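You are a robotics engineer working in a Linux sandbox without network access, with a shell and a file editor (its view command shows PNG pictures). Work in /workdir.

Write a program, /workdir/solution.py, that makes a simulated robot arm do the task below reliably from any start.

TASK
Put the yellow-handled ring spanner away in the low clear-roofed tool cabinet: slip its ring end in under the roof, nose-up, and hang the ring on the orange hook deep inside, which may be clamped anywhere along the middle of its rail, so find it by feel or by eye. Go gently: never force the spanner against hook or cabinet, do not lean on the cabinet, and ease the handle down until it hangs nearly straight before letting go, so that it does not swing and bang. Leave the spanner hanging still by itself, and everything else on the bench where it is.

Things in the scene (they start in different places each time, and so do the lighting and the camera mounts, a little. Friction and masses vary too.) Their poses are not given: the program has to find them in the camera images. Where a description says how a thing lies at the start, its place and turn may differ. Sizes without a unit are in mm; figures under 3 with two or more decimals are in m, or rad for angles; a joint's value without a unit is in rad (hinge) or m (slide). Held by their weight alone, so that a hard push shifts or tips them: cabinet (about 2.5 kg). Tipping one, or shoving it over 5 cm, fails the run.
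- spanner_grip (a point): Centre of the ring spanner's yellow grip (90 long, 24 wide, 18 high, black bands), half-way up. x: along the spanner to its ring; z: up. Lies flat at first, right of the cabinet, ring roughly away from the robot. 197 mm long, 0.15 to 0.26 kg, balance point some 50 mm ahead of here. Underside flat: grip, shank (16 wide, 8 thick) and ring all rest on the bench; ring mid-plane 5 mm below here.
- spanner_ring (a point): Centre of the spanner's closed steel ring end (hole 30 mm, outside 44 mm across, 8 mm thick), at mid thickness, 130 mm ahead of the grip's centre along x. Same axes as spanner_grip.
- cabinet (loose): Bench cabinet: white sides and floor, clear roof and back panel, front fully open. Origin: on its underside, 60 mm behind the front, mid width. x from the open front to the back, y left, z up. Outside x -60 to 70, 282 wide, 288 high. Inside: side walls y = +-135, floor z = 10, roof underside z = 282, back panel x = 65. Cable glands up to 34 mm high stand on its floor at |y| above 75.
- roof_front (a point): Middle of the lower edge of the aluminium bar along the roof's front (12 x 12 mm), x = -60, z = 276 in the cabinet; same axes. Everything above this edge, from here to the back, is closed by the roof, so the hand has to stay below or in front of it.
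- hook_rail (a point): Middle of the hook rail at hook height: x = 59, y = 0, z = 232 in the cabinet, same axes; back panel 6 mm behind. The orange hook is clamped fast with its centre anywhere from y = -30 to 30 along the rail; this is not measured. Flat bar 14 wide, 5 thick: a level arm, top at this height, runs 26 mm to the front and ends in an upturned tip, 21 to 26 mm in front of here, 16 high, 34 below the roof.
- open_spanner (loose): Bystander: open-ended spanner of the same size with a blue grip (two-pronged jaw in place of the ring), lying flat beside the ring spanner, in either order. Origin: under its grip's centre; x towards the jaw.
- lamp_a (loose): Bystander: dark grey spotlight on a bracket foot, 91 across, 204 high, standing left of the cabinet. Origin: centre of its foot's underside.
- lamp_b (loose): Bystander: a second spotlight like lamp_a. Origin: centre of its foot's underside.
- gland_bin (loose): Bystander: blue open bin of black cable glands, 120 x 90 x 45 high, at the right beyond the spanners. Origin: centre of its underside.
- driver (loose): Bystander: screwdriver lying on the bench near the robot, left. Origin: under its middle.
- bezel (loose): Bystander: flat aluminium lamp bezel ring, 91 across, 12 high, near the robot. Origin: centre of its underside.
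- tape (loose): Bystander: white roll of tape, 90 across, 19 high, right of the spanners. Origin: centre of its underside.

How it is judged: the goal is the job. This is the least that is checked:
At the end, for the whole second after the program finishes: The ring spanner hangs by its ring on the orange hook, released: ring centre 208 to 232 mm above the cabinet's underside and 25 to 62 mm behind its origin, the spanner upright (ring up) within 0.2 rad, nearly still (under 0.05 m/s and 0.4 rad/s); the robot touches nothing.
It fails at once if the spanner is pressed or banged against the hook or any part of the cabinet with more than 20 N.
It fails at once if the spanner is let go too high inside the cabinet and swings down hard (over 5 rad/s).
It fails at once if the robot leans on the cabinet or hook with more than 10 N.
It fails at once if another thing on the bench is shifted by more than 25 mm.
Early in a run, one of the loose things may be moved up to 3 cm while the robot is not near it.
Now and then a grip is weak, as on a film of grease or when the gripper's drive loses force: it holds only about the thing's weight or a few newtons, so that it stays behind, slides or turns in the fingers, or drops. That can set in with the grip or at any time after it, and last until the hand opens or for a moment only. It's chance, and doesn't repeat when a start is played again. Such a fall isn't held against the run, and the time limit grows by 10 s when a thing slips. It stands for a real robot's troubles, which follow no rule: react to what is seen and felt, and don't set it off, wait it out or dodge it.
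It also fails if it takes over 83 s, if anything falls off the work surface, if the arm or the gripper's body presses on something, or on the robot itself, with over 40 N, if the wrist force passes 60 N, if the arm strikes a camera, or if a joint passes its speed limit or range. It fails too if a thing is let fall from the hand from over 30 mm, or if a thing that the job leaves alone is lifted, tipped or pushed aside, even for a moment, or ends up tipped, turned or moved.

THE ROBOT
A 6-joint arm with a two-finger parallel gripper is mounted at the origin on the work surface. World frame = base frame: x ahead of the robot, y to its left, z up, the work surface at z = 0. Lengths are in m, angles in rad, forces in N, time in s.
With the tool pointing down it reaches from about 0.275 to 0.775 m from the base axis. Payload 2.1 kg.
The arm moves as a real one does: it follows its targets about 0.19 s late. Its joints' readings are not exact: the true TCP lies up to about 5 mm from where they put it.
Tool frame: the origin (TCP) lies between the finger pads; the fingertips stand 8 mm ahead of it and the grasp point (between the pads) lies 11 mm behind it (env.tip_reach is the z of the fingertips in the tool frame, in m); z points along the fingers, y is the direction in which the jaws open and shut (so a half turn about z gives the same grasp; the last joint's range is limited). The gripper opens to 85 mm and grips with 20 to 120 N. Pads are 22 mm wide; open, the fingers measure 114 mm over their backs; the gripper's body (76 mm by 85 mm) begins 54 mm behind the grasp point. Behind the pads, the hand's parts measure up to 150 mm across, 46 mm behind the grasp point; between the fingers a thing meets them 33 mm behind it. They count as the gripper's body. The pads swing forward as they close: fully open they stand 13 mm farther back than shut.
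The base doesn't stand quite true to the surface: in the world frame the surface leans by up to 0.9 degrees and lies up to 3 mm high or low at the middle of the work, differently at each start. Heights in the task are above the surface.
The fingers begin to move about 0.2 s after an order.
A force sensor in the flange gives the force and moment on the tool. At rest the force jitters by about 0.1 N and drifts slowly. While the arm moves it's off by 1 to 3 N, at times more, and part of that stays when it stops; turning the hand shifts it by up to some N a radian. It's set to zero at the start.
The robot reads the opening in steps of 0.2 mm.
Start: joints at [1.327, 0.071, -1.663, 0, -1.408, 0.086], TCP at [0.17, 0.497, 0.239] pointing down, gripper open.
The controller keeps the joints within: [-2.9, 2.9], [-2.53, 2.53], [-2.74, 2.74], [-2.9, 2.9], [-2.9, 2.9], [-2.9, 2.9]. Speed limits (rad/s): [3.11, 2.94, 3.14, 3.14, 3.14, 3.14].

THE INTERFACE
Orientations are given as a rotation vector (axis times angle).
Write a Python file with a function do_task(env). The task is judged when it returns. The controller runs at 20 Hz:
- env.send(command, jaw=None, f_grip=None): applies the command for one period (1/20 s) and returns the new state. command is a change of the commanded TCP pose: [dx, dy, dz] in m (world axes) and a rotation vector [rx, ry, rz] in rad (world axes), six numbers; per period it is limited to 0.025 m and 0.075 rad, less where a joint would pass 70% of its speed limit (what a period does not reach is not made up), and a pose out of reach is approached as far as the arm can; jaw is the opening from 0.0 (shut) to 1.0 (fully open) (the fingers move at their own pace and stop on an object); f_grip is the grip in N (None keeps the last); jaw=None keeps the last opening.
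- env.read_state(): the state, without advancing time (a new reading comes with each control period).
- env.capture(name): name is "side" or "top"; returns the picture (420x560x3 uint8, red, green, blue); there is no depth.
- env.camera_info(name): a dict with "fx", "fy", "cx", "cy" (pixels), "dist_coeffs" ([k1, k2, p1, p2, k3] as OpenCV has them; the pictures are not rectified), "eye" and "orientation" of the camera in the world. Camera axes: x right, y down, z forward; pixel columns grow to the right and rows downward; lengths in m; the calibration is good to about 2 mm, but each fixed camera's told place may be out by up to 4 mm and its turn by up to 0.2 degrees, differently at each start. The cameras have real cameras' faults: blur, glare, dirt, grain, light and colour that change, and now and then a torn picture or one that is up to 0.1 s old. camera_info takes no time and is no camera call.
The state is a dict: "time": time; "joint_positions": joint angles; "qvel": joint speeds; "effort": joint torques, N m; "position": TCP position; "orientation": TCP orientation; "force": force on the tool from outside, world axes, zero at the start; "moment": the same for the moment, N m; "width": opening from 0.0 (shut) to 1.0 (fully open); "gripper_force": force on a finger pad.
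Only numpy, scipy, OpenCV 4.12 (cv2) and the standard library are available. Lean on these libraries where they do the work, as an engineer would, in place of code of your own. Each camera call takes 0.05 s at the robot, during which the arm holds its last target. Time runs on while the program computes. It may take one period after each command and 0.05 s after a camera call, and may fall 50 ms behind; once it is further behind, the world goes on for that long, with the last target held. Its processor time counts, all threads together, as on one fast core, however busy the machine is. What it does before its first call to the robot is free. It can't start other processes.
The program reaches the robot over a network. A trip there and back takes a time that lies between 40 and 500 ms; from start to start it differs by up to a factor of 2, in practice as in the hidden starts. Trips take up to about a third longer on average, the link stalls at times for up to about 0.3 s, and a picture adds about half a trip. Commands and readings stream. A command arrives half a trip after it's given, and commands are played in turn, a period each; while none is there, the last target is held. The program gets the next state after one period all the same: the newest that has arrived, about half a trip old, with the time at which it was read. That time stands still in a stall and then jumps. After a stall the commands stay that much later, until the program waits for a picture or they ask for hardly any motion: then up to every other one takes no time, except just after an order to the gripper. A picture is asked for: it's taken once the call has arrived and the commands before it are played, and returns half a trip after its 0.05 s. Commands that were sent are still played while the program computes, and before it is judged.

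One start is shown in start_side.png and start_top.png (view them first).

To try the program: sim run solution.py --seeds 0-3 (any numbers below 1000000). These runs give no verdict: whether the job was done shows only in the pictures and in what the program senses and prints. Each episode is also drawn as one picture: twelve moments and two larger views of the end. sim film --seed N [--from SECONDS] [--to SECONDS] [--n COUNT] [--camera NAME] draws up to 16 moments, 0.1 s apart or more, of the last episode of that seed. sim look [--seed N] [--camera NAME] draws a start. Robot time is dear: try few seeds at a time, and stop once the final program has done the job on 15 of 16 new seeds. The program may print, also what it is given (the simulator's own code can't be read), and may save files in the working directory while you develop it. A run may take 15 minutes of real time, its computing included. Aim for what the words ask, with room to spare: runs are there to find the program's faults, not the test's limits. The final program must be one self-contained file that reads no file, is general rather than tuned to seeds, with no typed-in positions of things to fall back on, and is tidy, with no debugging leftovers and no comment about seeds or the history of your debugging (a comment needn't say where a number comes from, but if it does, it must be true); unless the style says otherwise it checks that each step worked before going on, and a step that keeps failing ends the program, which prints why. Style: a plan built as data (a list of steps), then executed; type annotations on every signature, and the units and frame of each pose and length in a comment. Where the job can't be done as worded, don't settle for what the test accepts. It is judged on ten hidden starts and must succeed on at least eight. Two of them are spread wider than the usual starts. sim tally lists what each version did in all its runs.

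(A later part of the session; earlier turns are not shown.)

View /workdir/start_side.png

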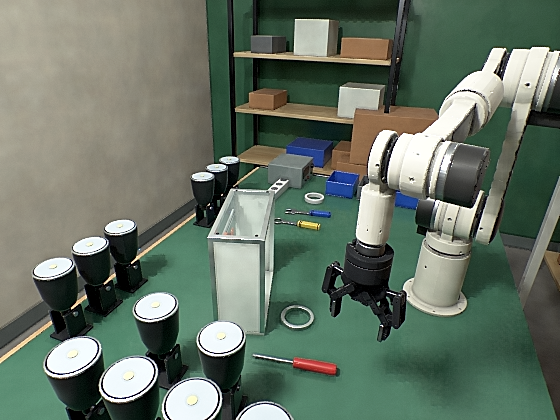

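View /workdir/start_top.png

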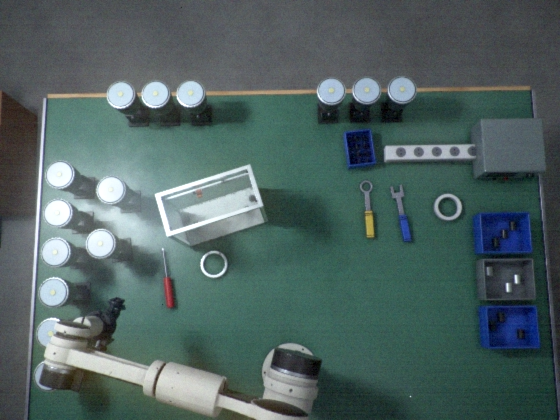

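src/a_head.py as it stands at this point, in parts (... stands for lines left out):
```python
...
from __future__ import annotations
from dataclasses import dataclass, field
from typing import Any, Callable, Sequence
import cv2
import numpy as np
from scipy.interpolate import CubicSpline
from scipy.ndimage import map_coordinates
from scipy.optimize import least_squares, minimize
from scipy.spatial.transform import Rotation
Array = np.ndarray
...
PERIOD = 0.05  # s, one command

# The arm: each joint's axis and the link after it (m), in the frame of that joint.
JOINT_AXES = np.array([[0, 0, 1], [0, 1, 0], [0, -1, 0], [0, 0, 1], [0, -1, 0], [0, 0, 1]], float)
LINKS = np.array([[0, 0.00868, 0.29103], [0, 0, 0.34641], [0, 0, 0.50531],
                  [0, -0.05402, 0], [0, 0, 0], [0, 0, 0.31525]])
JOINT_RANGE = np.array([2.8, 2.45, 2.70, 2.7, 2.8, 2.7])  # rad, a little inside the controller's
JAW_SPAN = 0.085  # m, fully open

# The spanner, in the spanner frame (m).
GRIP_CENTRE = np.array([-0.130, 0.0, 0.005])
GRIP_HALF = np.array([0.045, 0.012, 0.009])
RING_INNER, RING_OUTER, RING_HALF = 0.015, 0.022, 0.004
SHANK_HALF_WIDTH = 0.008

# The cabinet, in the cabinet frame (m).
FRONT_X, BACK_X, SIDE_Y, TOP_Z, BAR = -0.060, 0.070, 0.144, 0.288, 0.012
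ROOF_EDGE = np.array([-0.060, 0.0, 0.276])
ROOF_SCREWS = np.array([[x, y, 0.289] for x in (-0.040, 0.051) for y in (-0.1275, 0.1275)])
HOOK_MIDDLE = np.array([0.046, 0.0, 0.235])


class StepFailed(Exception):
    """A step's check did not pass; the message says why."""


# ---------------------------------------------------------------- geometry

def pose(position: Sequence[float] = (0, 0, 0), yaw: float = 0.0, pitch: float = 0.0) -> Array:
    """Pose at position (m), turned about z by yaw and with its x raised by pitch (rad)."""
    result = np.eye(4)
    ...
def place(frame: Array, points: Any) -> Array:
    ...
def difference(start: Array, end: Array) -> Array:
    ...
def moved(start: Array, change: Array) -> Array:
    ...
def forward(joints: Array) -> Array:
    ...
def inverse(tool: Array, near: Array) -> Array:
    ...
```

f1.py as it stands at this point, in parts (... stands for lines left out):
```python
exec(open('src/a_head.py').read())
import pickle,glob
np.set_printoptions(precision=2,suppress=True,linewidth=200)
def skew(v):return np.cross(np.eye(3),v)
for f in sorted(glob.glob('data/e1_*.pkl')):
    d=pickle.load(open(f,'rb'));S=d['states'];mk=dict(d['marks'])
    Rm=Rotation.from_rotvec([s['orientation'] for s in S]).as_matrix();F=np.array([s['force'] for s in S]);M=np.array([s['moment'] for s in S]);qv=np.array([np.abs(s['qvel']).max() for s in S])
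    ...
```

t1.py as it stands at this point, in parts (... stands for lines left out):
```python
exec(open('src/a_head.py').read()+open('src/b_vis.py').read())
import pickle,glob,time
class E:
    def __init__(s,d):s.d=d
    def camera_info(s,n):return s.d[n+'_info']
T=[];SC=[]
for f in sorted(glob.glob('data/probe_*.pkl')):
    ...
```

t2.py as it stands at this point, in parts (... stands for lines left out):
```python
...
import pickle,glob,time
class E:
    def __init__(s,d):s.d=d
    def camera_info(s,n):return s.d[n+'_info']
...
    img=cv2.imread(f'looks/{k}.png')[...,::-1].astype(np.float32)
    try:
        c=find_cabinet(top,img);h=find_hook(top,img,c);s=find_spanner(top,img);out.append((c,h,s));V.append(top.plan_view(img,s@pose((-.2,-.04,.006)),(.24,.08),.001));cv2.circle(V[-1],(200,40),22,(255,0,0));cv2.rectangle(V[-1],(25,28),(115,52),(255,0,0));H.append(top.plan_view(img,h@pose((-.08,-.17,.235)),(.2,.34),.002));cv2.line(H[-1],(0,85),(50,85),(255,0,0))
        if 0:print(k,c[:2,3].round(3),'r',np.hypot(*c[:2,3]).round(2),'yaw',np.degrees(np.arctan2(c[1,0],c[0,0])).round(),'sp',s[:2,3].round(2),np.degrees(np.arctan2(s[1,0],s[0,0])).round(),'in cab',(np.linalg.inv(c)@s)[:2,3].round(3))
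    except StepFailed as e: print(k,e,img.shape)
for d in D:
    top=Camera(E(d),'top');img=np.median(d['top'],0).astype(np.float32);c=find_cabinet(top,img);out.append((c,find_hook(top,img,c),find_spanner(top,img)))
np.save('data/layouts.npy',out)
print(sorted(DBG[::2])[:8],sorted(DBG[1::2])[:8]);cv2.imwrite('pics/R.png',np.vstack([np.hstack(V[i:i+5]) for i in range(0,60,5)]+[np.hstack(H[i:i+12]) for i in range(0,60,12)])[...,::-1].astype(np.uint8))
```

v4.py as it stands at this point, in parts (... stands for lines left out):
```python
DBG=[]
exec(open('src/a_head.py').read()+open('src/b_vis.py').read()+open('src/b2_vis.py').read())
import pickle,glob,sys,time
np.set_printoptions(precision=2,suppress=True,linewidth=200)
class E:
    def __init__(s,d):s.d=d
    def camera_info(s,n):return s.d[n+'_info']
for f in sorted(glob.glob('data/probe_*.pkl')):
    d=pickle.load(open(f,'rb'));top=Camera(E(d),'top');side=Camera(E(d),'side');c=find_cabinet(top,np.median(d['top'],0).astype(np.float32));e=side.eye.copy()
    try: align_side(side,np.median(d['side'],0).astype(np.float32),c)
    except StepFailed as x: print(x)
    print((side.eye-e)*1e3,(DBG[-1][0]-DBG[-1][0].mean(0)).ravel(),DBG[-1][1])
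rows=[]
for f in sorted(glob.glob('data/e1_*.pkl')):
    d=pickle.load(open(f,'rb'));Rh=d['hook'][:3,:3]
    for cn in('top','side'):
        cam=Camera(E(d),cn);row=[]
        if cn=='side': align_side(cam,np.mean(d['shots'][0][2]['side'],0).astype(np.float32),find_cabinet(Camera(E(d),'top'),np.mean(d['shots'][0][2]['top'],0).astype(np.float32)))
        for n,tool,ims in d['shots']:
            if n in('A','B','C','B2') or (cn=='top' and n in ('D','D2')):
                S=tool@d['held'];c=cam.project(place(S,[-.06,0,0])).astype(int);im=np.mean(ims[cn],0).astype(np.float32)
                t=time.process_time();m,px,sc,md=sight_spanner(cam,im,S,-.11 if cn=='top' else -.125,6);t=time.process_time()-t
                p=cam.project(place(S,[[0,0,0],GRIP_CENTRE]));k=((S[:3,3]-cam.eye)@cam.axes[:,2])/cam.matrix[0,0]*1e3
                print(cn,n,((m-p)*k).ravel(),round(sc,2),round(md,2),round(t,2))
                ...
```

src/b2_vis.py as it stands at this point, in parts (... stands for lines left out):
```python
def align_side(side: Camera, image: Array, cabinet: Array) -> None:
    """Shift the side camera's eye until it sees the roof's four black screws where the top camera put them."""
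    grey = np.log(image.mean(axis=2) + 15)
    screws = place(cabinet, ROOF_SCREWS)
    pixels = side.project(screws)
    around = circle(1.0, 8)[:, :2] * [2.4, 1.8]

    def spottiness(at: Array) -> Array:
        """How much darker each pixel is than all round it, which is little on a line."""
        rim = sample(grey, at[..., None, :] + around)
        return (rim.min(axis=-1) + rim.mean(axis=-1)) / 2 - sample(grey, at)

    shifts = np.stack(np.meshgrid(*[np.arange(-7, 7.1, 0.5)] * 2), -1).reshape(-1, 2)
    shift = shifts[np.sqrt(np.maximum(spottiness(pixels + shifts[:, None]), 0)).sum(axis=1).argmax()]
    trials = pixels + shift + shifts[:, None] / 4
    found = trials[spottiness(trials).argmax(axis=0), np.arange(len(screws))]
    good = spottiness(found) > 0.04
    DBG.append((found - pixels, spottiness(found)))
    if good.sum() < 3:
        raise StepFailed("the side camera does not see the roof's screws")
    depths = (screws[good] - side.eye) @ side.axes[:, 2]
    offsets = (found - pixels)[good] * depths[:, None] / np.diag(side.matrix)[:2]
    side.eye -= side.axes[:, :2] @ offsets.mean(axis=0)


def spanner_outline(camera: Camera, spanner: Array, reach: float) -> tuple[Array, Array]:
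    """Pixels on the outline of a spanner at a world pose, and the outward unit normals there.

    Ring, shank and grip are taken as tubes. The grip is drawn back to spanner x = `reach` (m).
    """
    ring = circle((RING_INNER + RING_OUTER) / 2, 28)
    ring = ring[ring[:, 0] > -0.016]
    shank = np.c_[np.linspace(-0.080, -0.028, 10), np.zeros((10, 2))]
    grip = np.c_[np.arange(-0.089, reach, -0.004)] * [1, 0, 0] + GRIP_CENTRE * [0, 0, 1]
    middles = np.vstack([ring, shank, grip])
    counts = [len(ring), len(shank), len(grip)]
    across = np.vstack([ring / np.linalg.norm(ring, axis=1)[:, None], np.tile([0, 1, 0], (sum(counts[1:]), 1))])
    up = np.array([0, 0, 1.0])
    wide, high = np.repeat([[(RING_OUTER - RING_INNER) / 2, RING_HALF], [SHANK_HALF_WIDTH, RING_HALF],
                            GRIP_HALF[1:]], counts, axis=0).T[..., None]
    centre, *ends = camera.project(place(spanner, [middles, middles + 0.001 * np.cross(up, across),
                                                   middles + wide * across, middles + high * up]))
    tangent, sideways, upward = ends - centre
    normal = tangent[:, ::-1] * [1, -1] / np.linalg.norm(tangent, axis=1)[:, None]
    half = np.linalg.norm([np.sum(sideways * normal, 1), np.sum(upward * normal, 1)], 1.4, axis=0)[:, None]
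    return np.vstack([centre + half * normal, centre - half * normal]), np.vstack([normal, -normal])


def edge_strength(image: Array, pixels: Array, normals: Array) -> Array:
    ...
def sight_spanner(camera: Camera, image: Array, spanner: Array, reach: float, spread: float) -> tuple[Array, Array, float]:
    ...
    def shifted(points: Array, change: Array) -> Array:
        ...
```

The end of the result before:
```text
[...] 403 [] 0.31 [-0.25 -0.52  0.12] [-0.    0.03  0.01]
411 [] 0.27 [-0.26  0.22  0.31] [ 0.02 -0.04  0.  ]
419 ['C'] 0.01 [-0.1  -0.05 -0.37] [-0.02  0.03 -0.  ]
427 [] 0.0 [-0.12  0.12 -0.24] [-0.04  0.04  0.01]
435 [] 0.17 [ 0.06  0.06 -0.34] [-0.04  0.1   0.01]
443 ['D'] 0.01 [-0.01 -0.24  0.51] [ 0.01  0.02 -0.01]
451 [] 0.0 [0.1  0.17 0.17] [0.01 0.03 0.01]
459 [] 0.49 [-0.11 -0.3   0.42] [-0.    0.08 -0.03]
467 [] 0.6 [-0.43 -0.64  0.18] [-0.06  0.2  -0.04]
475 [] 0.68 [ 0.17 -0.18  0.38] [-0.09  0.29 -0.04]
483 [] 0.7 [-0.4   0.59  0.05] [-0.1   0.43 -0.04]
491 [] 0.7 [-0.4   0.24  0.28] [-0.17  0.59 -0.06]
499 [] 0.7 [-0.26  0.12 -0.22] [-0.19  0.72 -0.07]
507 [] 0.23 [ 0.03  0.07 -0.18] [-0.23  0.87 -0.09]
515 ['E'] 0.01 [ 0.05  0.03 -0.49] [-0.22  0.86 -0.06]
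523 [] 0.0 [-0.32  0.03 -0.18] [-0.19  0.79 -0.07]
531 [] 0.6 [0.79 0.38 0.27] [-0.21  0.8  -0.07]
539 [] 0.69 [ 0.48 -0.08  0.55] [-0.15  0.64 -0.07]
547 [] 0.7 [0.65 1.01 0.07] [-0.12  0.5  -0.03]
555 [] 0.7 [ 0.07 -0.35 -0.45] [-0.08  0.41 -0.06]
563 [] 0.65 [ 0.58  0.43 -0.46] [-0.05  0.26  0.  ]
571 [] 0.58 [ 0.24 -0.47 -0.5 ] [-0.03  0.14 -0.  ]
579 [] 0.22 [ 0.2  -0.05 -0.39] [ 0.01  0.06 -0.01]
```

```bash
cd /workdir; cat > src/d_plan.py <<'E'

# ---------------------------------------------------------------- planning

def grasp_pose(tilt: float, behind: float) -> Array:
    """Tool pose in the spanner frame: `behind` the ring (m), the hand leaning over it by `tilt` (rad)."""
    grasp = pose(pitch=-tilt) @ np.diag([1.0, -1, -1, 1])
    tip_height = TIP_GAP + PAD_HALF_WIDTH * abs(np.sin(tilt)) - RING_HALF
    grasp[:3, 3] = np.array([-behind, 0, tip_height]) - TIP_REACH * grasp[:3, 2]
    return grasp


def clearance(joints: Array, cabinet: Array) -> float:
    """Least distance (m) from the hand and the wrist motor to the cabinet's walls and roof."""
    tool = forward(joints)
    hand = [circle(0.043, 12) - [0, 0, back] for back in np.arange(0.065, 0.19, 0.03)]
    fingers = [[0, side * y, -back] for side in (1, -1) for y, back in ((0.045, 0), (0.06, 0.03), (0.075, 0.057))]
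    motor = [circle(0.047, 12)[:, [0, 2, 1]] - [0, out, LINKS[-1, 2]] for out in np.linspace(0, 0.123, 5)]
    points = np.vstack([place(tool, np.vstack(hand + fingers)), place(tool @ pose(yaw=-joints[5]), np.vstack(motor))])
    points = place(np.linalg.inv(cabinet), points)[:, None]
    beyond = np.maximum(CABINET_PANELS[:, 0] - points, points - CABINET_PANELS[:, 1])
    return float(np.linalg.norm(np.maximum(beyond, 0), axis=-1).min())


def ring_place(pitch: Any) -> Array:
    """Where the ring has most room round the hook (m, hook frame) for a spanner pitch (rad)."""
    return np.stack([np.interp(pitch, RING_PITCHES, column) for column in RING_PLACES.T], -1)


def plan_swing(hook: Array, held: Array, pitch: float) -> tuple[float, Array]:
    """Joint path (rad) that turns the spanner about the hook from `pitch` to upright, and its cost.

    On the way the wrist has to pass its singularity: straight through, or round it on either side.
    Each costs the ring some yaw and roll, so all three are fitted and the cheapest is taken.
    """
    pitches = np.linspace(pitch, np.pi / 2, 8)
    places, into_hook = ring_place(pitches), np.linalg.inv(hook)
    yaw_weight = np.r_[2.5, np.ones(6), 3.5]
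    roll_weight = np.r_[1.5, np.full(6, 0.7), 8.0]

    def faults(flat: Array) -> Array:
        path = flat.reshape(-1, 6)
        spanner = into_hook @ forward(path) @ held
        return np.r_[200 * (spanner[:, :3, 3] - places).ravel(),
                     10 * (np.arctan2(spanner[:, 2, 0], spanner[:, 0, 0]) - pitches),
                     yaw_weight * spanner[:, 1, 2], roll_weight * spanner[:, 1, 0],
                     0.15 * np.diff(path, axis=0).ravel(), 0.4 * np.diff(path, 2, axis=0).ravel(),
                     30 * np.maximum(np.abs(path) - JOINT_RANGE, 0).ravel()]

    fits = []
    for side in (0, 1, -1):
        path = np.tile([np.arctan2(hook[1, 3], hook[0, 3]), -0.2, -2.3, 0, -0.6, 0], (len(pitches), 1))
        path[:, 3] = side * np.linspace(0.4, 2.4, len(pitches))
        path[:, 5] = -path[:, 3]
        if side == 0:
            path[:, 4] = np.linspace(-0.7, 0.7, len(pitches))
        fits.append(least_squares(faults, path.ravel(), method="lm", ftol=3e-3, max_nfev=1500))
    best = min(fits, key=lambda fit: fit.cost)
    return best.cost, best.x.reshape(-1, 6)

E
python3 - <<'E'
s=open('/workdir/src/a_head.py').read()
s=s.replace("JAW_SPAN = 0.085  # m, fully open\n","""JAW_SPAN = 0.085  # m, fully open
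TIP_REACH = 0.0073  # m, tool z of the fingertips when they hold the grip
PAD_HALF_WIDTH = 0.011  # m
TIP_GAP = 0.002  # m, left between fingertips and bench when gripping
""")
s=s.replace("ROOF_EDGE = np.array([-0.060, 0.0, 0.276])\n","""CABINET_PANELS = np.array([  # lowest and highest corner of the roof, the back and the two sides
    [[FRONT_X, -SIDE_Y, TOP_Z - BAR], [BACK_X, SIDE_Y, TOP_Z]], [[0.065, -SIDE_Y, 0], [BACK_X, SIDE_Y, TOP_Z]],
    [[FRONT_X, SIDE_Y - BAR, 0], [BACK_X, SIDE_Y, TOP_Z]], [[FRONT_X, -SIDE_Y, 0], [BACK_X, BAR - SIDE_Y, TOP_Z]]])
""")
s=s.replace("\n\nclass StepFailed","""
# Where the threaded ring's centre has most room (m, hook frame) as the spanner's pitch (rad) grows.
RING_PITCHES = np.radians([30, 40, 50, 60, 70, 80, 90])
RING_PLACES = np.array([[0.0335, 0, 0.234], [0.0345, 0, 0.233], [0.037, 0, 0.2315], [0.040, 0, 0.230],
                        [0.043, 0, 0.2285], [0.0455, 0, 0.227], [0.048, 0, 0.2255]])


class StepFailed""")
open('/workdir/src/a_head.py','w').write(s)
E
cat > t3.py <<'E'
exec(open('src/a_head.py').read()+open('src/b_vis.py').read()+open('src/d_plan.py').read())
import time
np.set_printoptions(precision=2,suppress=True,linewidth=200)
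for k,(c,h,s) in enumerate(np.load('data/layouts.npy')):
    out='%2d r%.2f'%((k+12)%72,np.hypot(*h[:2,3]));show=False
    for a,L,th in((17,.142,40),(8,.135,40),(0,.13,40),(25,.152,48)):
        G=grasp_pose(np.radians(a),L);held=np.linalg.inv(G)
        try: cl=clearance(inverse(s@G,np.array([np.arctan2(s[1,3],s[0,3]),.4,-1.8,0,-1.2,0])),c)
        except StepFailed: cl=-1
        t=time.process_time();cost,Q=plan_swing(h,held,np.radians(th));t=time.process_time()-t
        S=np.linalg.inv(h)@forward(Q)@held
        roof=clearance(inverse(moved(forward(Q[0]),np.array([0,0,.018])),Q[0]),c) if cost<5 else -1
        yaw=np.degrees(abs(S[:,1,2]))
        out+=' | a%d pick%3.0f roof%3.0f c%.2f yaw%2.0f/%2.0f q3 %.2f q4 %.1f t%.1f'%(a,cl*1e3,roof*1e3,cost,yaw.max(),yaw[-1],Q[:,2].min(),Q[-1,3],t)
        if a==17 and cl>.03 and cost<.09:break
    print(out)
E
OMP_NUM_THREADS=1 python3 t3.py
```

```text
12 r0.65 | a17 pick122 roof 16 c0.03 yaw 7/ 0 q3 -2.26 q4 0.4 t0.2
13 r0.57 | a17 pick  0 roof 16 c0.01 yaw 4/ 0 q3 -2.50 q4 0.2 t0.2 | a8 pick  0 roof 26 c0.01 yaw 4/ 0 q3 -2.56 q4 0.2 t0.2 | a0 pick 13 roof 32 c0.02 yaw 4/ 0 q3 -2.61 q4 0.2 t0.2 | a25 pick  0 roof 19 c0.01 yaw 3/ 0 q3 -2.44 q4 0.2 t0.2
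14 r0.60 | a17 pick111 roof 16 c0.03 yaw 7/ 0 q3 -2.45 q4 -0.4 t0.2
15 r0.65 | a17 pick333 roof 16 c0.06 yaw 3/ 3 q3 -2.24 q4 -2.2 t0.2
16 r0.50 | a17 pick183 roof 16 c0.02 yaw 4/ 0 q3 -2.70 q4 0.2 t0.3
17 r0.58 | a17 pick211 roof 16 c0.02 yaw 5/ 0 q3 -2.48 q4 0.3 t0.2
18 r0.57 | a17 pick347 roof 16 c0.13 yaw 5/ 5 q3 -2.45 q4 -2.1 t0.2 | a8 pick332 roof 27 c0.31 yaw23/ 0 q3 -2.53 q4 1.0 t0.2 | a0 pick320 roof 32 c0.32 yaw25/ 0 q3 -2.59 q4 0.9 t0.3 | a25 pick361 roof 19 c0.01 yaw 1/ 0 q3 -2.42 q4 -2.2 t0.2
19 r0.60 | a17 pick254 roof 16 c0.17 yaw17/ 0 q3 -2.41 q4 0.9 t0.1 | a8 pick256 roof 27 c0.18 yaw18/ 0 q3 -2.45 q4 0.8 t0.2 | a0 pick260 roof 32 c0.18 yaw18/ 0 q3 -2.51 q4 0.7 t0.2 | a25 pick256 roof 19 c0.07 yaw 4/ 4 q3 -2.39 q4 -2.3 t0.1
20 r0.55 | a17 pick319 roof 16 c0.19 yaw18/ 0 q3 -2.57 q4 0.9 t0.2 | a8 pick324 roof 27 c0.20 yaw19/ 0 q3 -2.62 q4 0.8 t0.2 | a0 pick332 roof 32 c0.20 yaw18/ 0 q3 -2.68 q4 0.7 t0.4 | a25 pick317 roof 19 c0.09 yaw 4/ 4 q3 -2.54 q4 -2.3 t0.2
21 r0.63 | a17 pick114 roof 16 c0.19 yaw19/ 0 q3 -2.31 q4 0.9 t0.2 | a8 pick122 roof 27 c0.20 yaw19/ 0 q3 -2.36 q4 0.8 t0.2 | a0 pick131 roof 32 c0.20 yaw19/ 0 q3 -2.42 q4 0.7 t0.2 | a25 pick113 roof 19 c0.04 yaw 2/ 2 q3 -2.30 q4 -2.4 t0.1
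22 r0.61 | a17 pick234 roof 16 c0.01 yaw 2/ 0 q3 -2.38 q4 0.1 t0.1
23 r0.59 | a17 pick231 roof 16 c0.11 yaw13/ 0 q3 -2.42 q4 0.7 t0.2 | a8 pick246 roof 27 c0.11 yaw14/ 0 q3 -2.47 q4 0.6 t0.2 | a0 pick263 roof 32 c0.11 yaw14/ 0 q3 -2.53 q4 0.6 t0.2 | a25 pick222 roof 19 c0.10 yaw13/ 0 q3 -2.38 q4 0.8 t0.1
24 r0.65 | a17 pick 77 roof 16 c0.01 yaw 1/ 0 q3 -2.29 q4 0.1 t0.2
25 r0.56 | a17 pick377 roof 16 c0.08 yaw12/ 0 q3 -2.53 q4 0.6 t0.3
26 r0.66 | a17 pick214 roof 16 c0.02 yaw 4/ 0 q3 -2.24 q4 0.2 t0.1
27 r0.64 | a17 pick247 roof 16 c0.13 yaw15/ 0 q3 -2.28 q4 0.8 t0.1 | a8 pick229 roof 27 c0.14 yaw15/ 0 q3 -2.33 q4 0.7 t0.1 | a0 pick216 roof 32 c0.14 yaw16/ 0 q3 -2.39 q4 0.6 t0.2 | a25 pick260 roof 19 c0.10 yaw 5/ 5 q3 -2.29 q4 -2.4 t0.1
28 r0.61 | a17 pick181 roof 16 c0.09 yaw12/ 0 q3 -2.37 q4 0.7 t0.2 | a8 pick181 roof 27 c0.10 yaw13/ 0 q3 -2.42 q4 0.6 t0.1 | a0 pick184 roof 32 c0.10 yaw13/ 0 q3 -2.48 q4 0.5 t0.2 | a25 pick181 roof 19 c0.09 yaw12/ 0 q3 -2.32 q4 0.8 t0.2
29 r0.55 | a17 pick  0 roof 16 c0.01 yaw 2/ 0 q3 -2.59 q4 0.1 t0.2 | a8 pick  0 roof 26 c0.01 yaw 2/ 0 q3 -2.65 q4 0.1 t0.3 | a0 pick  0 roof 32 c0.01 yaw 2/ 0 q3 -2.70 q4 0.1 t0.3 | a25 pick  0 roof 19 c0.01 yaw 2/ 0 q3 -2.53 q4 0.1 t0.2
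30 r0.55 | a17 pick261 roof 16 c0.14 yaw16/ 0 q3 -2.55 q4 0.8 t0.3 | a8 pick266 roof 27 c0.15 yaw17/ 0 q3 -2.61 q4 0.7 t0.2 | a0 pick275 roof 32 c0.15 yaw16/ 0 q3 -2.67 q4 0.7 t0.2 | a25 pick261 roof 19 c0.13 yaw15/ 0 q3 -2.50 q4 0.9 t0.3
31 r0.55 | a17 pick252 roof 16 c0.08 yaw12/ 0 q3 -2.57 q4 0.6 t0.3
32 r0.61 | a17 pick162 roof 16 c0.21 yaw20/ 0 q3 -2.39 q4 1.0 t0.2 | a8 pick181 roof 27 c0.22 yaw19/ 0 q3 -2.43 q4 0.8 t0.2 | a0 pick199 roof 32 c0.22 yaw20/ 0 q3 -2.49 q4 0.8 t0.4 | a25 pick150 roof 19 c0.03 yaw 2/ 2 q3 -2.36 q4 -2.3 t0.2
33 r0.65 | a17 pick  4 roof 16 c0.01 yaw 3/ 0 q3 -2.27 q4 0.2 t0.2 | a8 pick 35 roof 26 c0.01 yaw 4/ 0 q3 -2.33 q4 0.2 t0.2 | a0 pick 68 roof 32 c0.01 yaw 4/ 0 q3 -2.38 q4 0.1 t0.3 | a25 pick  0 roof 19 c0.01 yaw 3/ 0 q3 -2.22 q4 0.2 t0.3
34 r0.57 | a17 pick174 roof 16 c0.01 yaw 4/ 0 q3 -2.50 q4 0.2 t0.3
35 r0.54 | a17 pick 77 roof 16 c0.03 yaw 3/ 0 q3 -2.44 q4 2.2 t0.3
36 r0.67 | a17 pick215 roof 16 c0.02 yaw 5/ 0 q3 -2.22 q4 0.3 t0.2
37 r0.63 | a17 pick142 roof 16 c0.01 yaw 0/ 0 q3 -2.35 q4 0.0 t0.1
38 r0.54 | a17 pick 71 roof 16 c0.01 yaw 4/ 0 q3 -2.61 q4 -0.2 t0.3
39 r0.57 | a17 pick299 roof 16 c0.23 yaw 7/ 7 q3 -2.49 q4 -2.2 t0.1 | a8 pick307 roof 27 c0.24 yaw21/ 0 q3 -2.53 q4 0.9 t0.3 | a0 pick318 roof 32 c0.25 yaw21/ 0 q3 -2.60 q4 0.8 t0.3 | a25 pick293 roof 19 c0.03 yaw 2/ 2 q3 -2.45 q4 -2.3 t0.2
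40 r0.63 | a17 pick390 roof 16 c0.14 yaw15/ 0 q3 -2.33 q4 0.8 t0.2 | a8 pick377 roof 27 c0.14 yaw16/ 0 q3 -2.38 q4 0.7 t0.2 | a0 pick368 roof 32 c0.15 yaw16/ 0 q3 -2.44 q4 0.6 t0.3 | a25 pick401 roof 19 c0.10 yaw 5/ 5 q3 -2.33 q4 -2.4 t0.2
41 r0.64 | a17 pick301 roof 16 c0.09 yaw12/ 0 q3 -2.30 q4 0.6 t0.2 | a8 pick291 roof 27 c0.09 yaw13/ 0 q3 -2.35 q4 0.6 t0.1 | a0 pick285 roof 32 c0.10 yaw13/ 0 q3 -2.40 q4 0.5 t0.2 | a25 pick311 roof 19 c0.09 yaw12/ 0 q3 -2.25 q4 0.8 t0.2
42 r0.55 | a17 pick105 roof 16 c0.02 yaw 5/ 0 q3 -2.60 q4 -0.3 t0.2
43 r0.57 | a17 pick232 roof 16 c0.03 yaw 7/ 0 q3 -2.51 q4 0.4 t0.3
44 r0.61 | a17 pick  3 roof 16 c0.03 yaw 7/ 0 q3 -2.41 q4 -0.4 t0.1 | a8 pick 18 roof 26 c0.03 yaw 7/ 0 q3 -2.47 q4 -0.3 t0.1 | a0 pick 50 roof 32 c0.04 yaw 7/ 0 q3 -2.51 q4 -0.3 t0.3 | a25 pick  2 roof 19 c0.03 yaw 6/ 0 q3 -2.35 q4 -0.4 t0.1
45 r0.64 | a17 pick189 roof 16 c0.01 yaw 0/ 0 q3 -2.32 q4 0.0 t0.2
46 r0.64 | a17 pick 21 roof 16 c0.02 yaw 4/ 0 q3 -2.33 q4 -0.2 t0.1 | a8 pick 60 roof 26 c0.02 yaw 4/ 0 q3 -2.39 q4 -0.2 t0.2 | a0 pick 94 roof 32 c0.02 yaw 5/ 0 q3 -2.43 q4 -0.2 t0.2 | a25 pick  0 roof 19 c0.01 yaw 4/ 0 q3 -2.27 q4 -0.3 t0.1
47 r0.59 | a17 pick323 roof 16 c0.08 yaw 4/ 4 q3 -2.40 q4 -2.1 t0.2
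48 r0.63 | a17 pick131 roof 16 c0.04 yaw 8/ 0 q3 -2.32 q4 0.4 t0.2
49 r0.55 | a17 pick  0 roof 16 c0.01 yaw 1/ 0 q3 -2.57 q4 -0.0 t0.1 | a8 pick  7 roof 26 c0.01 yaw 1/ 0 q3 -2.63 q4 -0.0 t0.2 | a0 pick 33 roof 32 c0.01 yaw 1/ 0 q3 -2.69 q4 -0.0 t0.3 | a25 pick  0 roof 19 c0.00 yaw 1/ 0 q3 -2.52 q4 -0.1 t0.2
50 r0.61 | a17 pick254 roof 16 c0.03 yaw 7/ 0 q3 -2.38 q4 0.4 t0.2
51 r0.64 | a17 pick196 roof 16 c0.19 yaw 7/ 7 q3 -2.32 q4 -2.3 t0.2 | a8 pick203 roof 27 c0.20 yaw19/ 0 q3 -2.34 q4 0.8 t0.2 | a0 pick213 roof 32 c0.20 yaw19/ 0 q3 -2.40 q4 0.7 t0.3 | a25 pick191 roof 19 c0.03 yaw 2/ 2 q3 -2.28 q4 -2.4 t0.2
52 r0.60 | a17 pick 33 roof 16 c0.10 yaw13/ 0 q3 -2.41 q4 0.7 t0.2 | a8 pick 47 roof 27 c0.10 yaw13/ 0 q3 -2.46 q4 0.6 t0.1 | a0 pick 68 roof 32 c0.11 yaw14/ 0 q3 -2.52 q4 0.5 t0.2 | a25 pick 21 roof 19 c0.09 yaw12/ 0 q3 -2.36 q4 0.8 t0.1
53 r0.64 | a17 pick 46 roof 16 c0.01 yaw 4/ 0 q3 -2.31 q4 0.2 t0.2
54 r0.63 | a17 pick 14 roof 16 c0.01 yaw 4/ 0 q3 -2.34 q4 -0.2 t0.1 | a8 pick 55 roof 26 c0.02 yaw 4/ 0 q3 -2.40 q4 -0.2 t0.2 | a0 pick 90 roof 32 c0.02 yaw 4/ 0 q3 -2.45 q4 -0.2 t0.2 | a25 pick  0 roof 19 c0.01 yaw 4/ 0 q3 -2.29 q4 -0.3 t0.1
55 r0.65 | a17 pick 22 roof 16 c0.04 yaw 8/ 0 q3 -2.27 q4 0.4 t0.1 | a8 pick 65 roof 26 c0.04 yaw 8/ 0 q3 -2.32 q4 0.3 t0.1 | a0 pick104 roof 32 c0.04 yaw 8/ 0 q3 -2.37 q4 0.3 t0.2 | a25 pick  0 roof 19 c0.03 yaw 7/ 0 q3 -2.21 q4 0.5 t0.1
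56 r0.63 | a17 pick178 roof 16 c0.01 yaw 3/ 0 q3 -2.34 q4 -0.1 t0.1
57 r0.57 | a17 pick310 roof 16 c0.14 yaw15/ 0 q3 -2.51 q4 0.8 t0.2 | a8 pick309 roof 27 c0.14 yaw16/ 0 q3 -2.57 q4 0.7 t0.2 | a0 pick312 roof 32 c0.15 yaw16/ 0 q3 -2.63 q4 0.6 t0.2 | a25 pick311 roof 19 c0.13 yaw14/ 0 q3 -2.47 q4 0.9 t0.1
58 r0.61 | a17 pick  5 roof 16 c0.06 yaw10/ 0 q3 -2.38 q4 0.5 t0.2 | a8 pick 23 roof 26 c0.06 yaw10/ 0 q3 -2.43 q4 0.4 t0.2 | a0 pick 42 roof 32 c0.06 yaw10/ 0 q3 -2.49 q4 0.4 t0.3 | a25 pick  0 roof 19 c0.05 yaw 9/ 0 q3 -2.33 q4 0.6 t0.2
59 r0.58 | a17 pick156 roof 16 c0.02 yaw 5/ 0 q3 -2.46 q4 0.3 t0.3
60 r0.53 | a17 pick 51 roof 16 c0.04 yaw 3/ 1 q3 -2.48 q4 2.2 t0.2
61 r0.58 | a17 pick114 roof 16 c0.01 yaw 1/ 0 q3 -2.50 q4 0.1 t0.2
62 r0.60 | a17 pick258 roof 16 c0.06 yaw10/ 0 q3 -2.42 q4 0.5 t0.2
63 r0.51 | a17 pick240 roof 16 c0.08 yaw11/ 0 q3 -2.70 q4 0.6 t0.2
64 r0.66 | a17 pick117 roof 16 c0.13 yaw15/ 0 q3 -2.22 q4 0.8 t0.2 | a8 pick122 roof 27 c0.13 yaw15/ 0 q3 -2.26 q4 0.7 t0.2 | a0 pick129 roof 32 c0.14 yaw16/ 0 q3 -2.33 q4 0.6 t0.2 | a25 pick113 roof 19 c0.08 yaw 4/ 4 q3 -2.22 q4 -2.4 t0.2
65 r0.51 | a17 pick287 roof 16 c0.20 yaw19/ 0 q3 -2.69 q4 0.9 t0.2 | a8 pick285 roof 27 c0.24 yaw20/ 0 q3 -2.70 q4 0.8 t0.2 | a0 pick287 roof 32 c0.34 yaw21/ 0 q3 -2.70 q4 0.8 t0.3 | a25 pick291 roof 19 c0.09 yaw 4/ 4 q3 -2.64 q4 -2.3 t0.3
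66 r0.62 | a17 pick147 roof 16 c0.01 yaw 1/ 0 q3 -2.38 q4 -0.1 t0.2
67 r0.61 | a17 pick432 roof 16 c0.13 yaw15/ 0 q3 -2.37 q4 0.8 t0.1 | a8 pick411 roof 27 c0.13 yaw15/ 0 q3 -2.42 q4 0.7 t0.1 | a0 pick393 roof 32 c0.14 yaw16/ 0 q3 -2.48 q4 0.6 t0.2 | a25 pick450 roof 19 c0.12 yaw14/ 0 q3 -2.33 q4 0.9 t0.1
68 r0.62 | a17 pick239 roof 16 c0.11 yaw14/ 0 q3 -2.33 q4 0.7 t0.2 | a8 pick261 roof 27 c0.12 yaw14/ 0 q3 -2.38 q4 0.6 t0.2 | a0 pick281 roof 32 c0.12 yaw15/ 0 q3 -2.44 q4 0.6 t0.1 | a25 pick222 roof 19 c0.11 yaw13/ 0 q3 -2.29 q4 0.9 t0.2
69 r0.62 | a17 pick272 roof 16 c0.04 yaw 8/ 0 q3 -2.36 q4 0.4 t0.2
70 r0.67 | a17 pick196 roof 16 c0.01 yaw 1/ 0 q3 -2.23 q4 -0.1 t0.2
71 r0.59 | a17 pick 15 roof 16 c0.01 yaw 3/ 0 q3 -2.46 q4 -0.1 t0.1 | a8 pick 36 roof 26 c0.01 yaw 3/ 0 q3 -2.52 q4 -0.1 t0.2 | a0 pick 54 roof 32 c0.01 yaw 3/ 0 q3 -2.57 q4 -0.1 t0.1 | a25 pick  8 roof 19 c0.01 yaw 3/ 0 q3 -2.41 q4 -0.2 t0.2
 0 r0.62 | a17 pick 29 roof 16 c0.20 yaw19/ 0 q3 -2.35 q4 0.9 t0.2 | a8 pick 29 roof 27 c0.20 yaw19/ 0 q3 -2.40 q4 0.8 t0.2 | a0 pick 38 roof 32 c0.21 yaw20/ 0 q3 -2.45 q4 0.7 t0.2 | a25 pick 30 roof 19 c0.04 yaw 2/ 2 q3 -2.33 q4 -2.3 t0.2
 1 r0.59 | a17 pick172 roof 16 c0.01 yaw 0/ 0 q3 -2.45 q4 -0.0 t0.1
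 2 r0.66 | a17 pick230 roof 16 c0.16 yaw 7/ 7 q3 -2.26 q4 -2.3 t0.2 | a8 pick233 roof 27 c0.19 yaw19/ 0 q3 -2.27 q4 0.8 t0.2 | a0 pick236 roof 32 c0.19 yaw19/ 0 q3 -2.34 q4 0.7 t0.3 | a25 pick231 roof 19 c0.03 yaw 2/ 1 q3 -2.22 q4 -2.4 t0.2
 3 r0.49 | a17 pick 53 roof 16 c0.11 yaw13/ 0 q3 -2.70 q4 0.6 t0.2 | a8 pick 61 roof 26 c0.33 yaw18/ 0 q3 -2.70 q4 0.6 t0.2 | a0 pick 75 roof 26 c0.61 yaw18/ 0 q3 -2.70 q4 0.5 t0.3 | a25 pick 44 roof 19 c0.07 yaw11/ 0 q3 -2.70 q4 0.8 t0.2
 4 r0.60 | a17 pick 85 roof 16 c0.02 yaw 5/ 0 q3 -2.43 q4 0.3 t0.2
 5 r0.55 | a17 pick156 roof 16 c0.18 yaw18/ 0 q3 -2.56 q4 0.9 t0.2 | a8 pick153 roof 27 c0.19 yaw19/ 0 q3 -2.61 q4 0.8 t0.2 | a0 pick155 roof 32 c0.19 yaw18/ 0 q3 -2.67 q4 0.7 t0.2 | a25 pick164 roof 19 c0.09 yaw 4/ 4 q3 -2.53 q4 -2.3 t0.1
 6 r0.51 | a17 pick229 roof 16 c0.17 yaw17/ 0 q3 -2.70 q4 0.9 t0.2 | a8 pick230 roof 27 c0.23 yaw19/ 0 q3 -2.70 q4 0.8 t0.3 | a0 pick235 roof 31 c0.38 yaw20/ 0 q3 -2.70 q4 0.7 t0.3 | a25 pick232 roof 19 c0.13 yaw 5/ 5 q3 -2.67 q4 -2.3 t0.2
 7 r0.63 | a17 pick248 roof 16 c0.10 yaw12/ 0 q3 -2.32 q4 0.7 t0.1 | a8 pick243 roof 27 c0.10 yaw13/ 0 q3 -2.37 q4 0.6 t0.1 | a0 pick243 roof 32 c0.10 yaw13/ 0 q3 -2.43 q4 0.5 t0.1 | a25 pick255 roof 19 c0.09 yaw12/ 0 q3 -2.28 q4 0.8 t0.1
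 8 r0.62 | a17 pick218 roof 16 c0.05 yaw 9/ 0 q3 -2.37 q4 0.5 t0.1
 9 r0.60 | a17 pick 87 roof 16 c0.09 yaw12/ 0 q3 -2.41 q4 0.6 t0.1 | a8 pick 95 roof 27 c0.09 yaw13/ 0 q3 -2.46 q4 0.6 t0.1 | a0 pick106 roof 32 c0.10 yaw13/ 0 q3 -2.52 q4 0.5 t0.2 | a25 pick 80 roof 19 c0.08 yaw12/ 0 q3 -2.36 q4 0.8 t0.1
10 r0.63 | a17 pick  0 roof 16 c0.04 yaw 8/ 0 q3 -2.32 q4 0.4 t0.2 | a8 pick  9 roof 26 c0.04 yaw 8/ 0 q3 -2.37 q4 0.3 t0.2 | a0 pick 22 roof 32 c0.04 yaw 8/ 0 q3 -2.43 q4 0.3 t0.2 | a25 pick  0 roof 19 c0.03 yaw 7/ 0 q3 -2.27 q4 0.5 t0.1
11 r0.63 | a17 pick 32 roof 16 c0.13 yaw15/ 0 q3 -2.33 q4 0.8 t0.1 | a8 pick 37 roof 27 c0.14 yaw15/ 0 q3 -2.37 q4 0.7 t0.1 | a0 pick 44 roof 32 c0.14 yaw16/ 0 q3 -2.43 q4 0.6 t0.1 | a25 pick 29 roof 19 c0.11 yaw 5/ 5 q3 -2.33 q4 -2.4 t0.1
```

```bash
cd /workdir; python3 - <<'E'
s=open('src/b2_vis.py').read()
i=s.index('def spanner_outline')
s=s[:i].replace("    DBG.append((found - pixels, spottiness(found)))\n","")+'''def spanner_outline(camera: Camera, spanner: Array) -> tuple[Array, Array, Array]:
    """Pixels on the outline of a spanner at a world pose, their outward normals, and which are on the grip.

    Ring, shank and grip are each taken as a tube round their middle line.
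    """
    ring = circle((RING_INNER + RING_OUTER) / 2, 24)
    ring = ring[ring[:, 0] > -0.016]
    shank = np.linspace([-0.080, 0, 0], [-0.028, 0, 0], 8)
    grip = GRIP_CENTRE + np.linspace([-0.042, 0, 0], [0.042, 0, 0], 14)
    middles, counts = np.vstack([ring, shank, grip]), [len(ring), len(shank), len(grip)]
    up = np.array([0, 0, 1.0])
    across = np.vstack([ring / np.linalg.norm(ring, axis=1)[:, None], np.tile([0, 1, 0], (sum(counts[1:]), 1))])
    halves = [[(RING_OUTER - RING_INNER) / 2, RING_HALF], [SHANK_HALF_WIDTH, RING_HALF], GRIP_HALF[1:]]
    wide, high = np.repeat(halves, counts, axis=0).T[..., None]
    centre, *ends = camera.project(place(spanner, [middles, middles + 0.001 * np.cross(up, across),
                                                   middles + wide * across, middles + high * up]))
    tangent, sideways, upward = ends - centre
    normal = tangent[:, ::-1] * [1, -1] / np.linalg.norm(tangent, axis=1)[:, None]
    half = np.linalg.norm([np.sum(sideways * normal, 1), np.sum(upward * normal, 1)], 1.4, axis=0)[:, None]
    on_grip = np.tile(np.repeat([False, False, True], counts), 2)
    return np.vstack([centre + half * normal, centre - half * normal]), np.vstack([normal, -normal]), on_grip


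@dataclass
class Sighting:
    """The held spanner in one picture."""

    camera: Camera
    tool: Array  # world pose from the joint readings
    marks: Array  # pixels of the ring's and the grip's centre
    steel: float  # how well ring and shank stood out, up to 1
    grip: float  # the same for the grip


def sight_spanner(camera: Camera, image: Array, tool: Array, expected: Array) -> Sighting:
    """Fit the spanner's outline to a picture, starting from its expected world pose."""
    red, green, _ = np.moveaxis(np.log(image + 20), -1, 0)
    grey, yellow = red - green, yellowness(image)
    pixels, normals, on_grip = spanner_outline(camera, expected)
    marks = camera.project(place(expected, [[0, 0, 0], GRIP_CENTRE]))
    column, row = marks[1].astype(int)
    yellow /= max(30.0, np.percentile(yellow[row - 20:row + 20, column - 20:column + 20], 97))

    def shifted(points: Array, change: Array) -> Array:
        """Pixels after a shift (px) and a small turn (rad), or a stack of those."""
        change = change[..., None, :]
        return points + change[..., :2] + change[..., 2:] * (points - marks.mean(axis=0))[:, ::-1] * [-1, 1]

    def contrast(cue: Array, part: Array, change: Array) -> Array:
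        """Mean drop of a cue across a part's outline, levelled off so that glints count little."""
        at = shifted(pixels[part], change)
        return np.tanh(sample(cue, at - 0.8 * normals[part]) - sample(cue, at + 0.8 * normals[part])).mean(axis=-1)

    def contrasts(change: Array) -> tuple[Array, Array]:
        return contrast(grey / 0.2, ~on_grip, change), contrast(yellow, on_grip, change)

    span = np.arange(-7, 7.1)
    trials = np.stack(np.meshgrid(span, span, np.linspace(-0.1, 0.1, 5)), -1).reshape(-1, 3)
    change, _ = climb(lambda change: float(sum(contrasts(change))), trials[sum(contrasts(trials)).argmax()],
                      np.array([0.4, 0.4, 0.015]))
    return Sighting(camera, tool, shifted(marks, change), *map(float, contrasts(change)))

'''
open('src/b2_vis.py','w').write(s)
s=open('v4.py').read()
i=s.index("for f in sorted(glob.glob('data/probe");j=s.index('rows=[]')
s=s[:i]+'''for f in sorted(glob.glob('data/probe_*.pkl')):
    d=pickle.load(open(f,'rb'));o=[]
    for n in('side','top'):
        for i in (0,1):
            a=cv2.GaussianBlur(d[n][i].astype(np.float32),(0,0),1.2);b=cv2.GaussianBlur(d[n][i+1].astype(np.float32),(0,0),1.2);o.append(int((abs(a*b.mean()/a.mean()-b).max(2)>30).sum()))
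    print(o)
'''+s[j:]
s=s.replace("m,px,sc,md=sight_spanner(cam,im,S,-.11 if cn=='top' else -.125,6)","g=sight_spanner(cam,im,tool,S);m,sc,md=g.marks,g.steel,g.grip")
s=s.replace("                print(cn,n,","                px=spanner_outline(cam,S)[0];z=lambda a:a[...,0]+1j*a[...,1];w=(z(px)-z(p[0]))*(z(m[1])-z(m[0]))/(z(p[1])-z(p[0]))+z(m[0]);px=np.c_[w.real,w.imag]\n                print(cn,n,")
open('v4.py','w').write(s)
E
python3 v4.py
```

View /workdir/pics/R.png

```text
[0, 0, 0, 0]
[0, 0, 0, 0]
[0, 0, 0, 0]
[0, 0, 0, 0]
[0, 0, 0, 0]
[0, 0, 0, 0]
[0, 0, 0, 0]
[0, 0, 0, 0]
[0, 0, 0, 0]
[0, 0, 0, 0]
[0, 0, 4, 0]
[128706, 128048, 114346, 136668]
top A [-0.96 -3.19 -0.81 -2.97] 0.58 0.25 0.11
top B [ 0.48 -3.23  0.29 -3.22] 0.38 0.18 0.03
top C [-3.8  -5.14  0.76 -5.52] 0.02 0.25 0.04
top D [  1.83 -19.89  -0.74 -19.67] 0.02 0.28 0.05
top D2 [  2.35 -20.48  -0.78 -20.22] 0.02 0.28 0.05
top B2 [ 0.65 -3.23  0.33 -3.22] 0.38 0.18 0.03
side A [-4.58  4.34 -6.01  4.8 ] 0.42 0.24 0.03
side B [-4.48  3.79 -4.96  4.62] 0.64 0.27 0.04
side C [-5.9   3.74 -5.64  3.45] 0.1 0.24 0.04
side B2 [-4.49  3.84 -4.95  4.63] 0.65 0.27 0.03
top A [ 5.79  0.88  3.08 -1.24] 0.54 0.23 0.04
top B [-4.43 -4.82 -7.19 -3.8 ] 0.55 0.23 0.04
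top C [ -3.92 -27.1  -13.31 -23.58] 0.05 0.32 0.04
top D [ -6.76 -17.   -11.43 -15.25] 0.03 0.35 0.04
top D2 [ -8.86 -16.08 -11.23 -15.19] 0.02 0.36 0.05
top B2 [-4.26 -4.86 -7.19 -3.78] 0.55 0.23 0.03
side A [ 1.7  -4.76 -0.63 -2.75] 0.46 0.25 0.04
side B [-7.09 -0.25 -7.08 -0.28] 0.51 0.35 0.03
side C [-3.02 -5.54 -5.08 -2.38] 0.08 0.34 0.04
side B2 [-6.64 -0.59 -6.79 -0.16] 0.54 0.34 0.03
```

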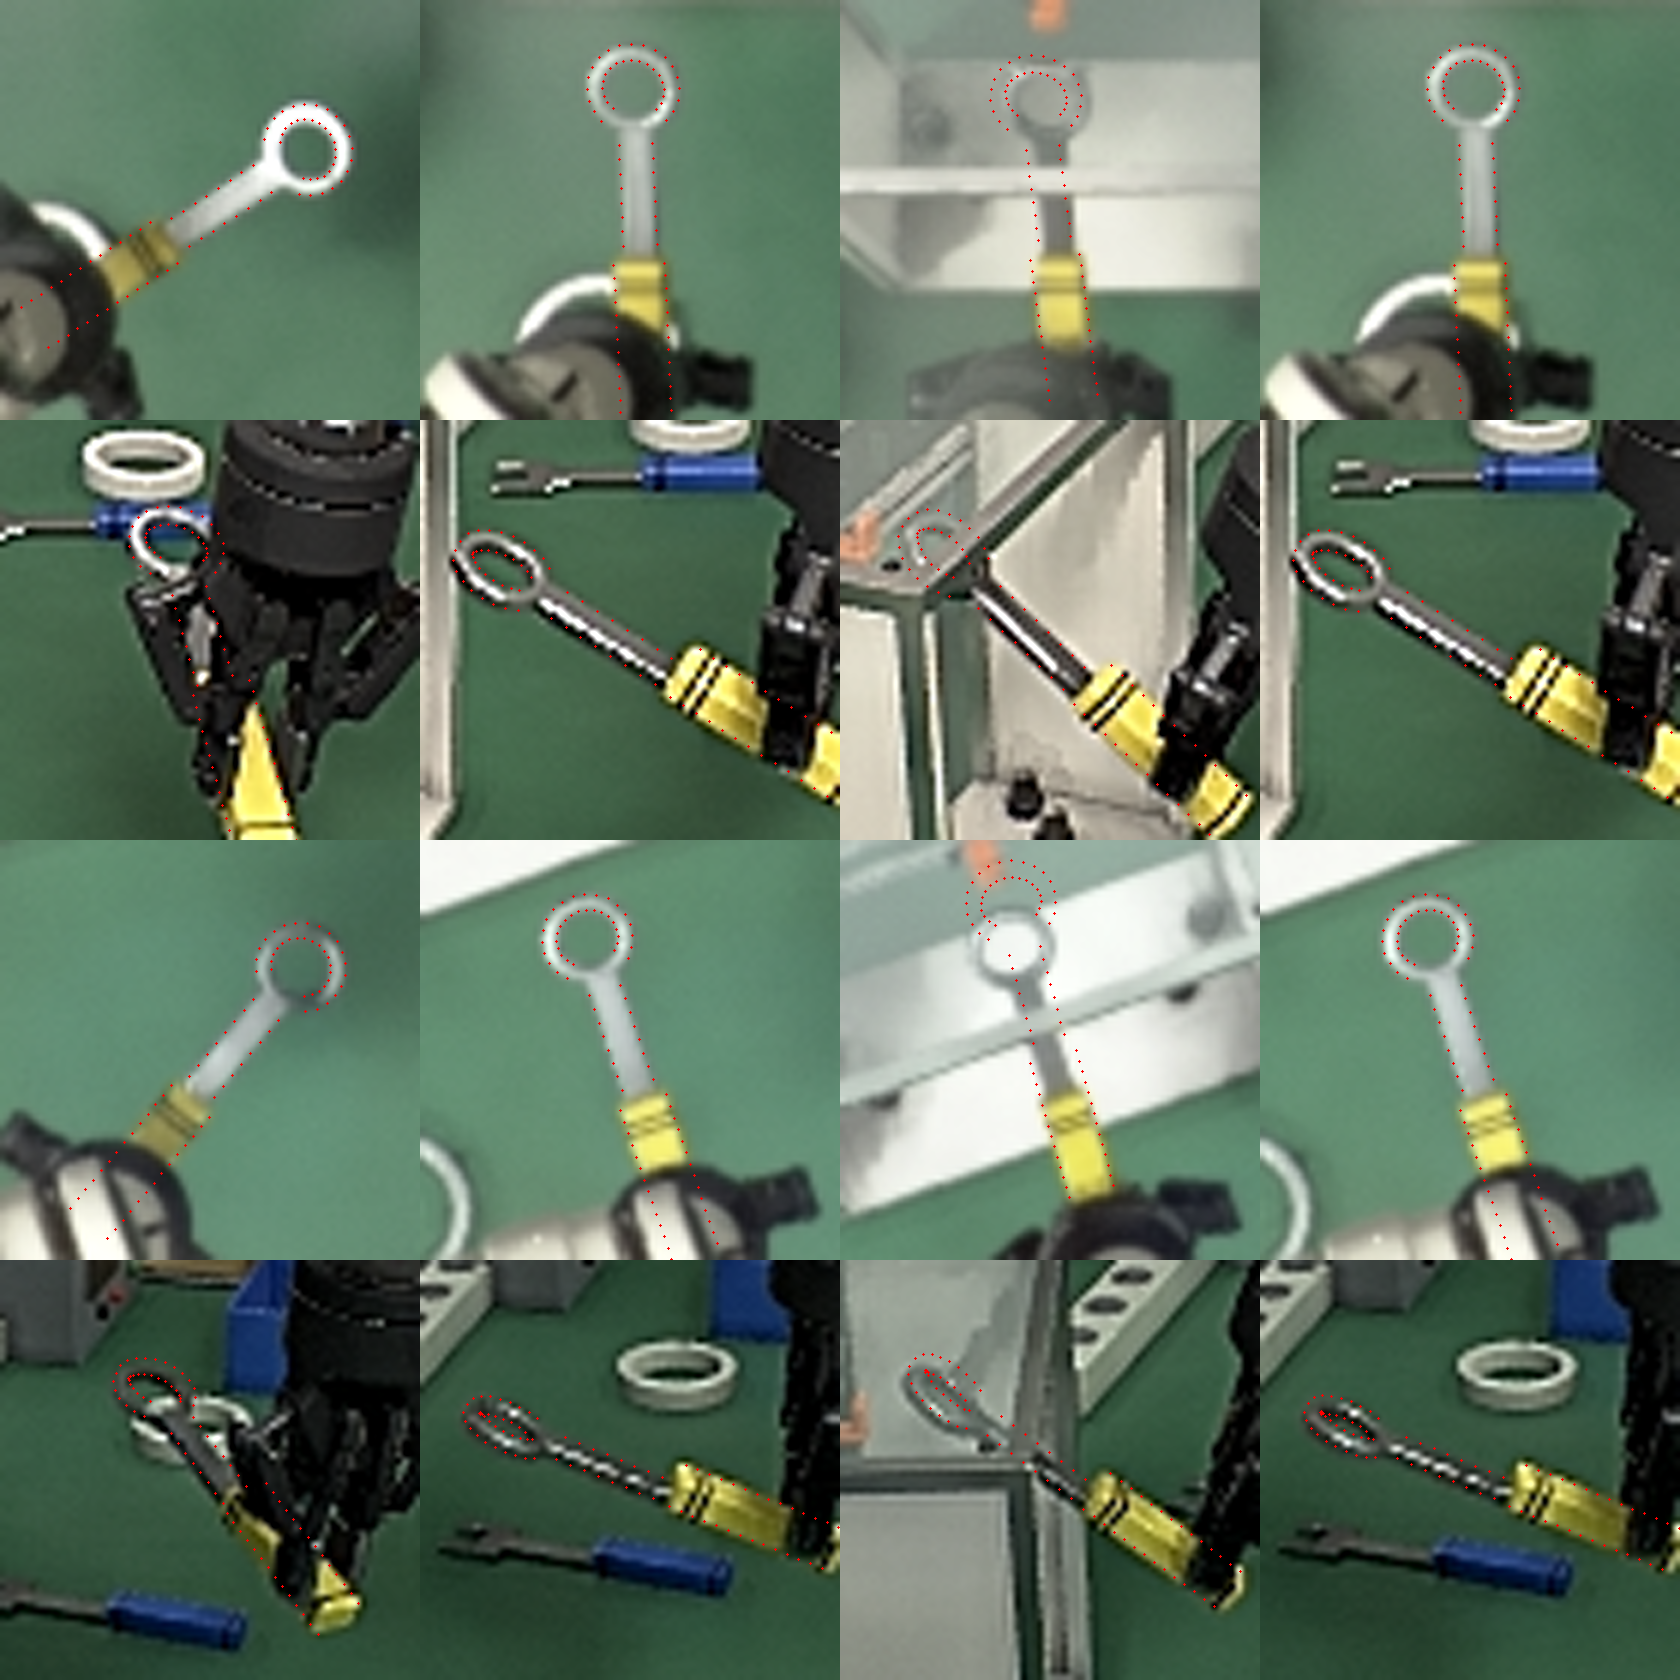

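```bash
cd /workdir; python3 -c "
import pickle,glob,cv2,numpy as np
d=pickle.load(open(sorted(glob.glob('data/probe_*.pkl'))[11],'rb'))
cv2.imwrite('pics/R.png',np.vstack([np.hstack(d['side']),np.hstack(d['top'])])[...,::-1])"
```

View /workdir/pics/R.png

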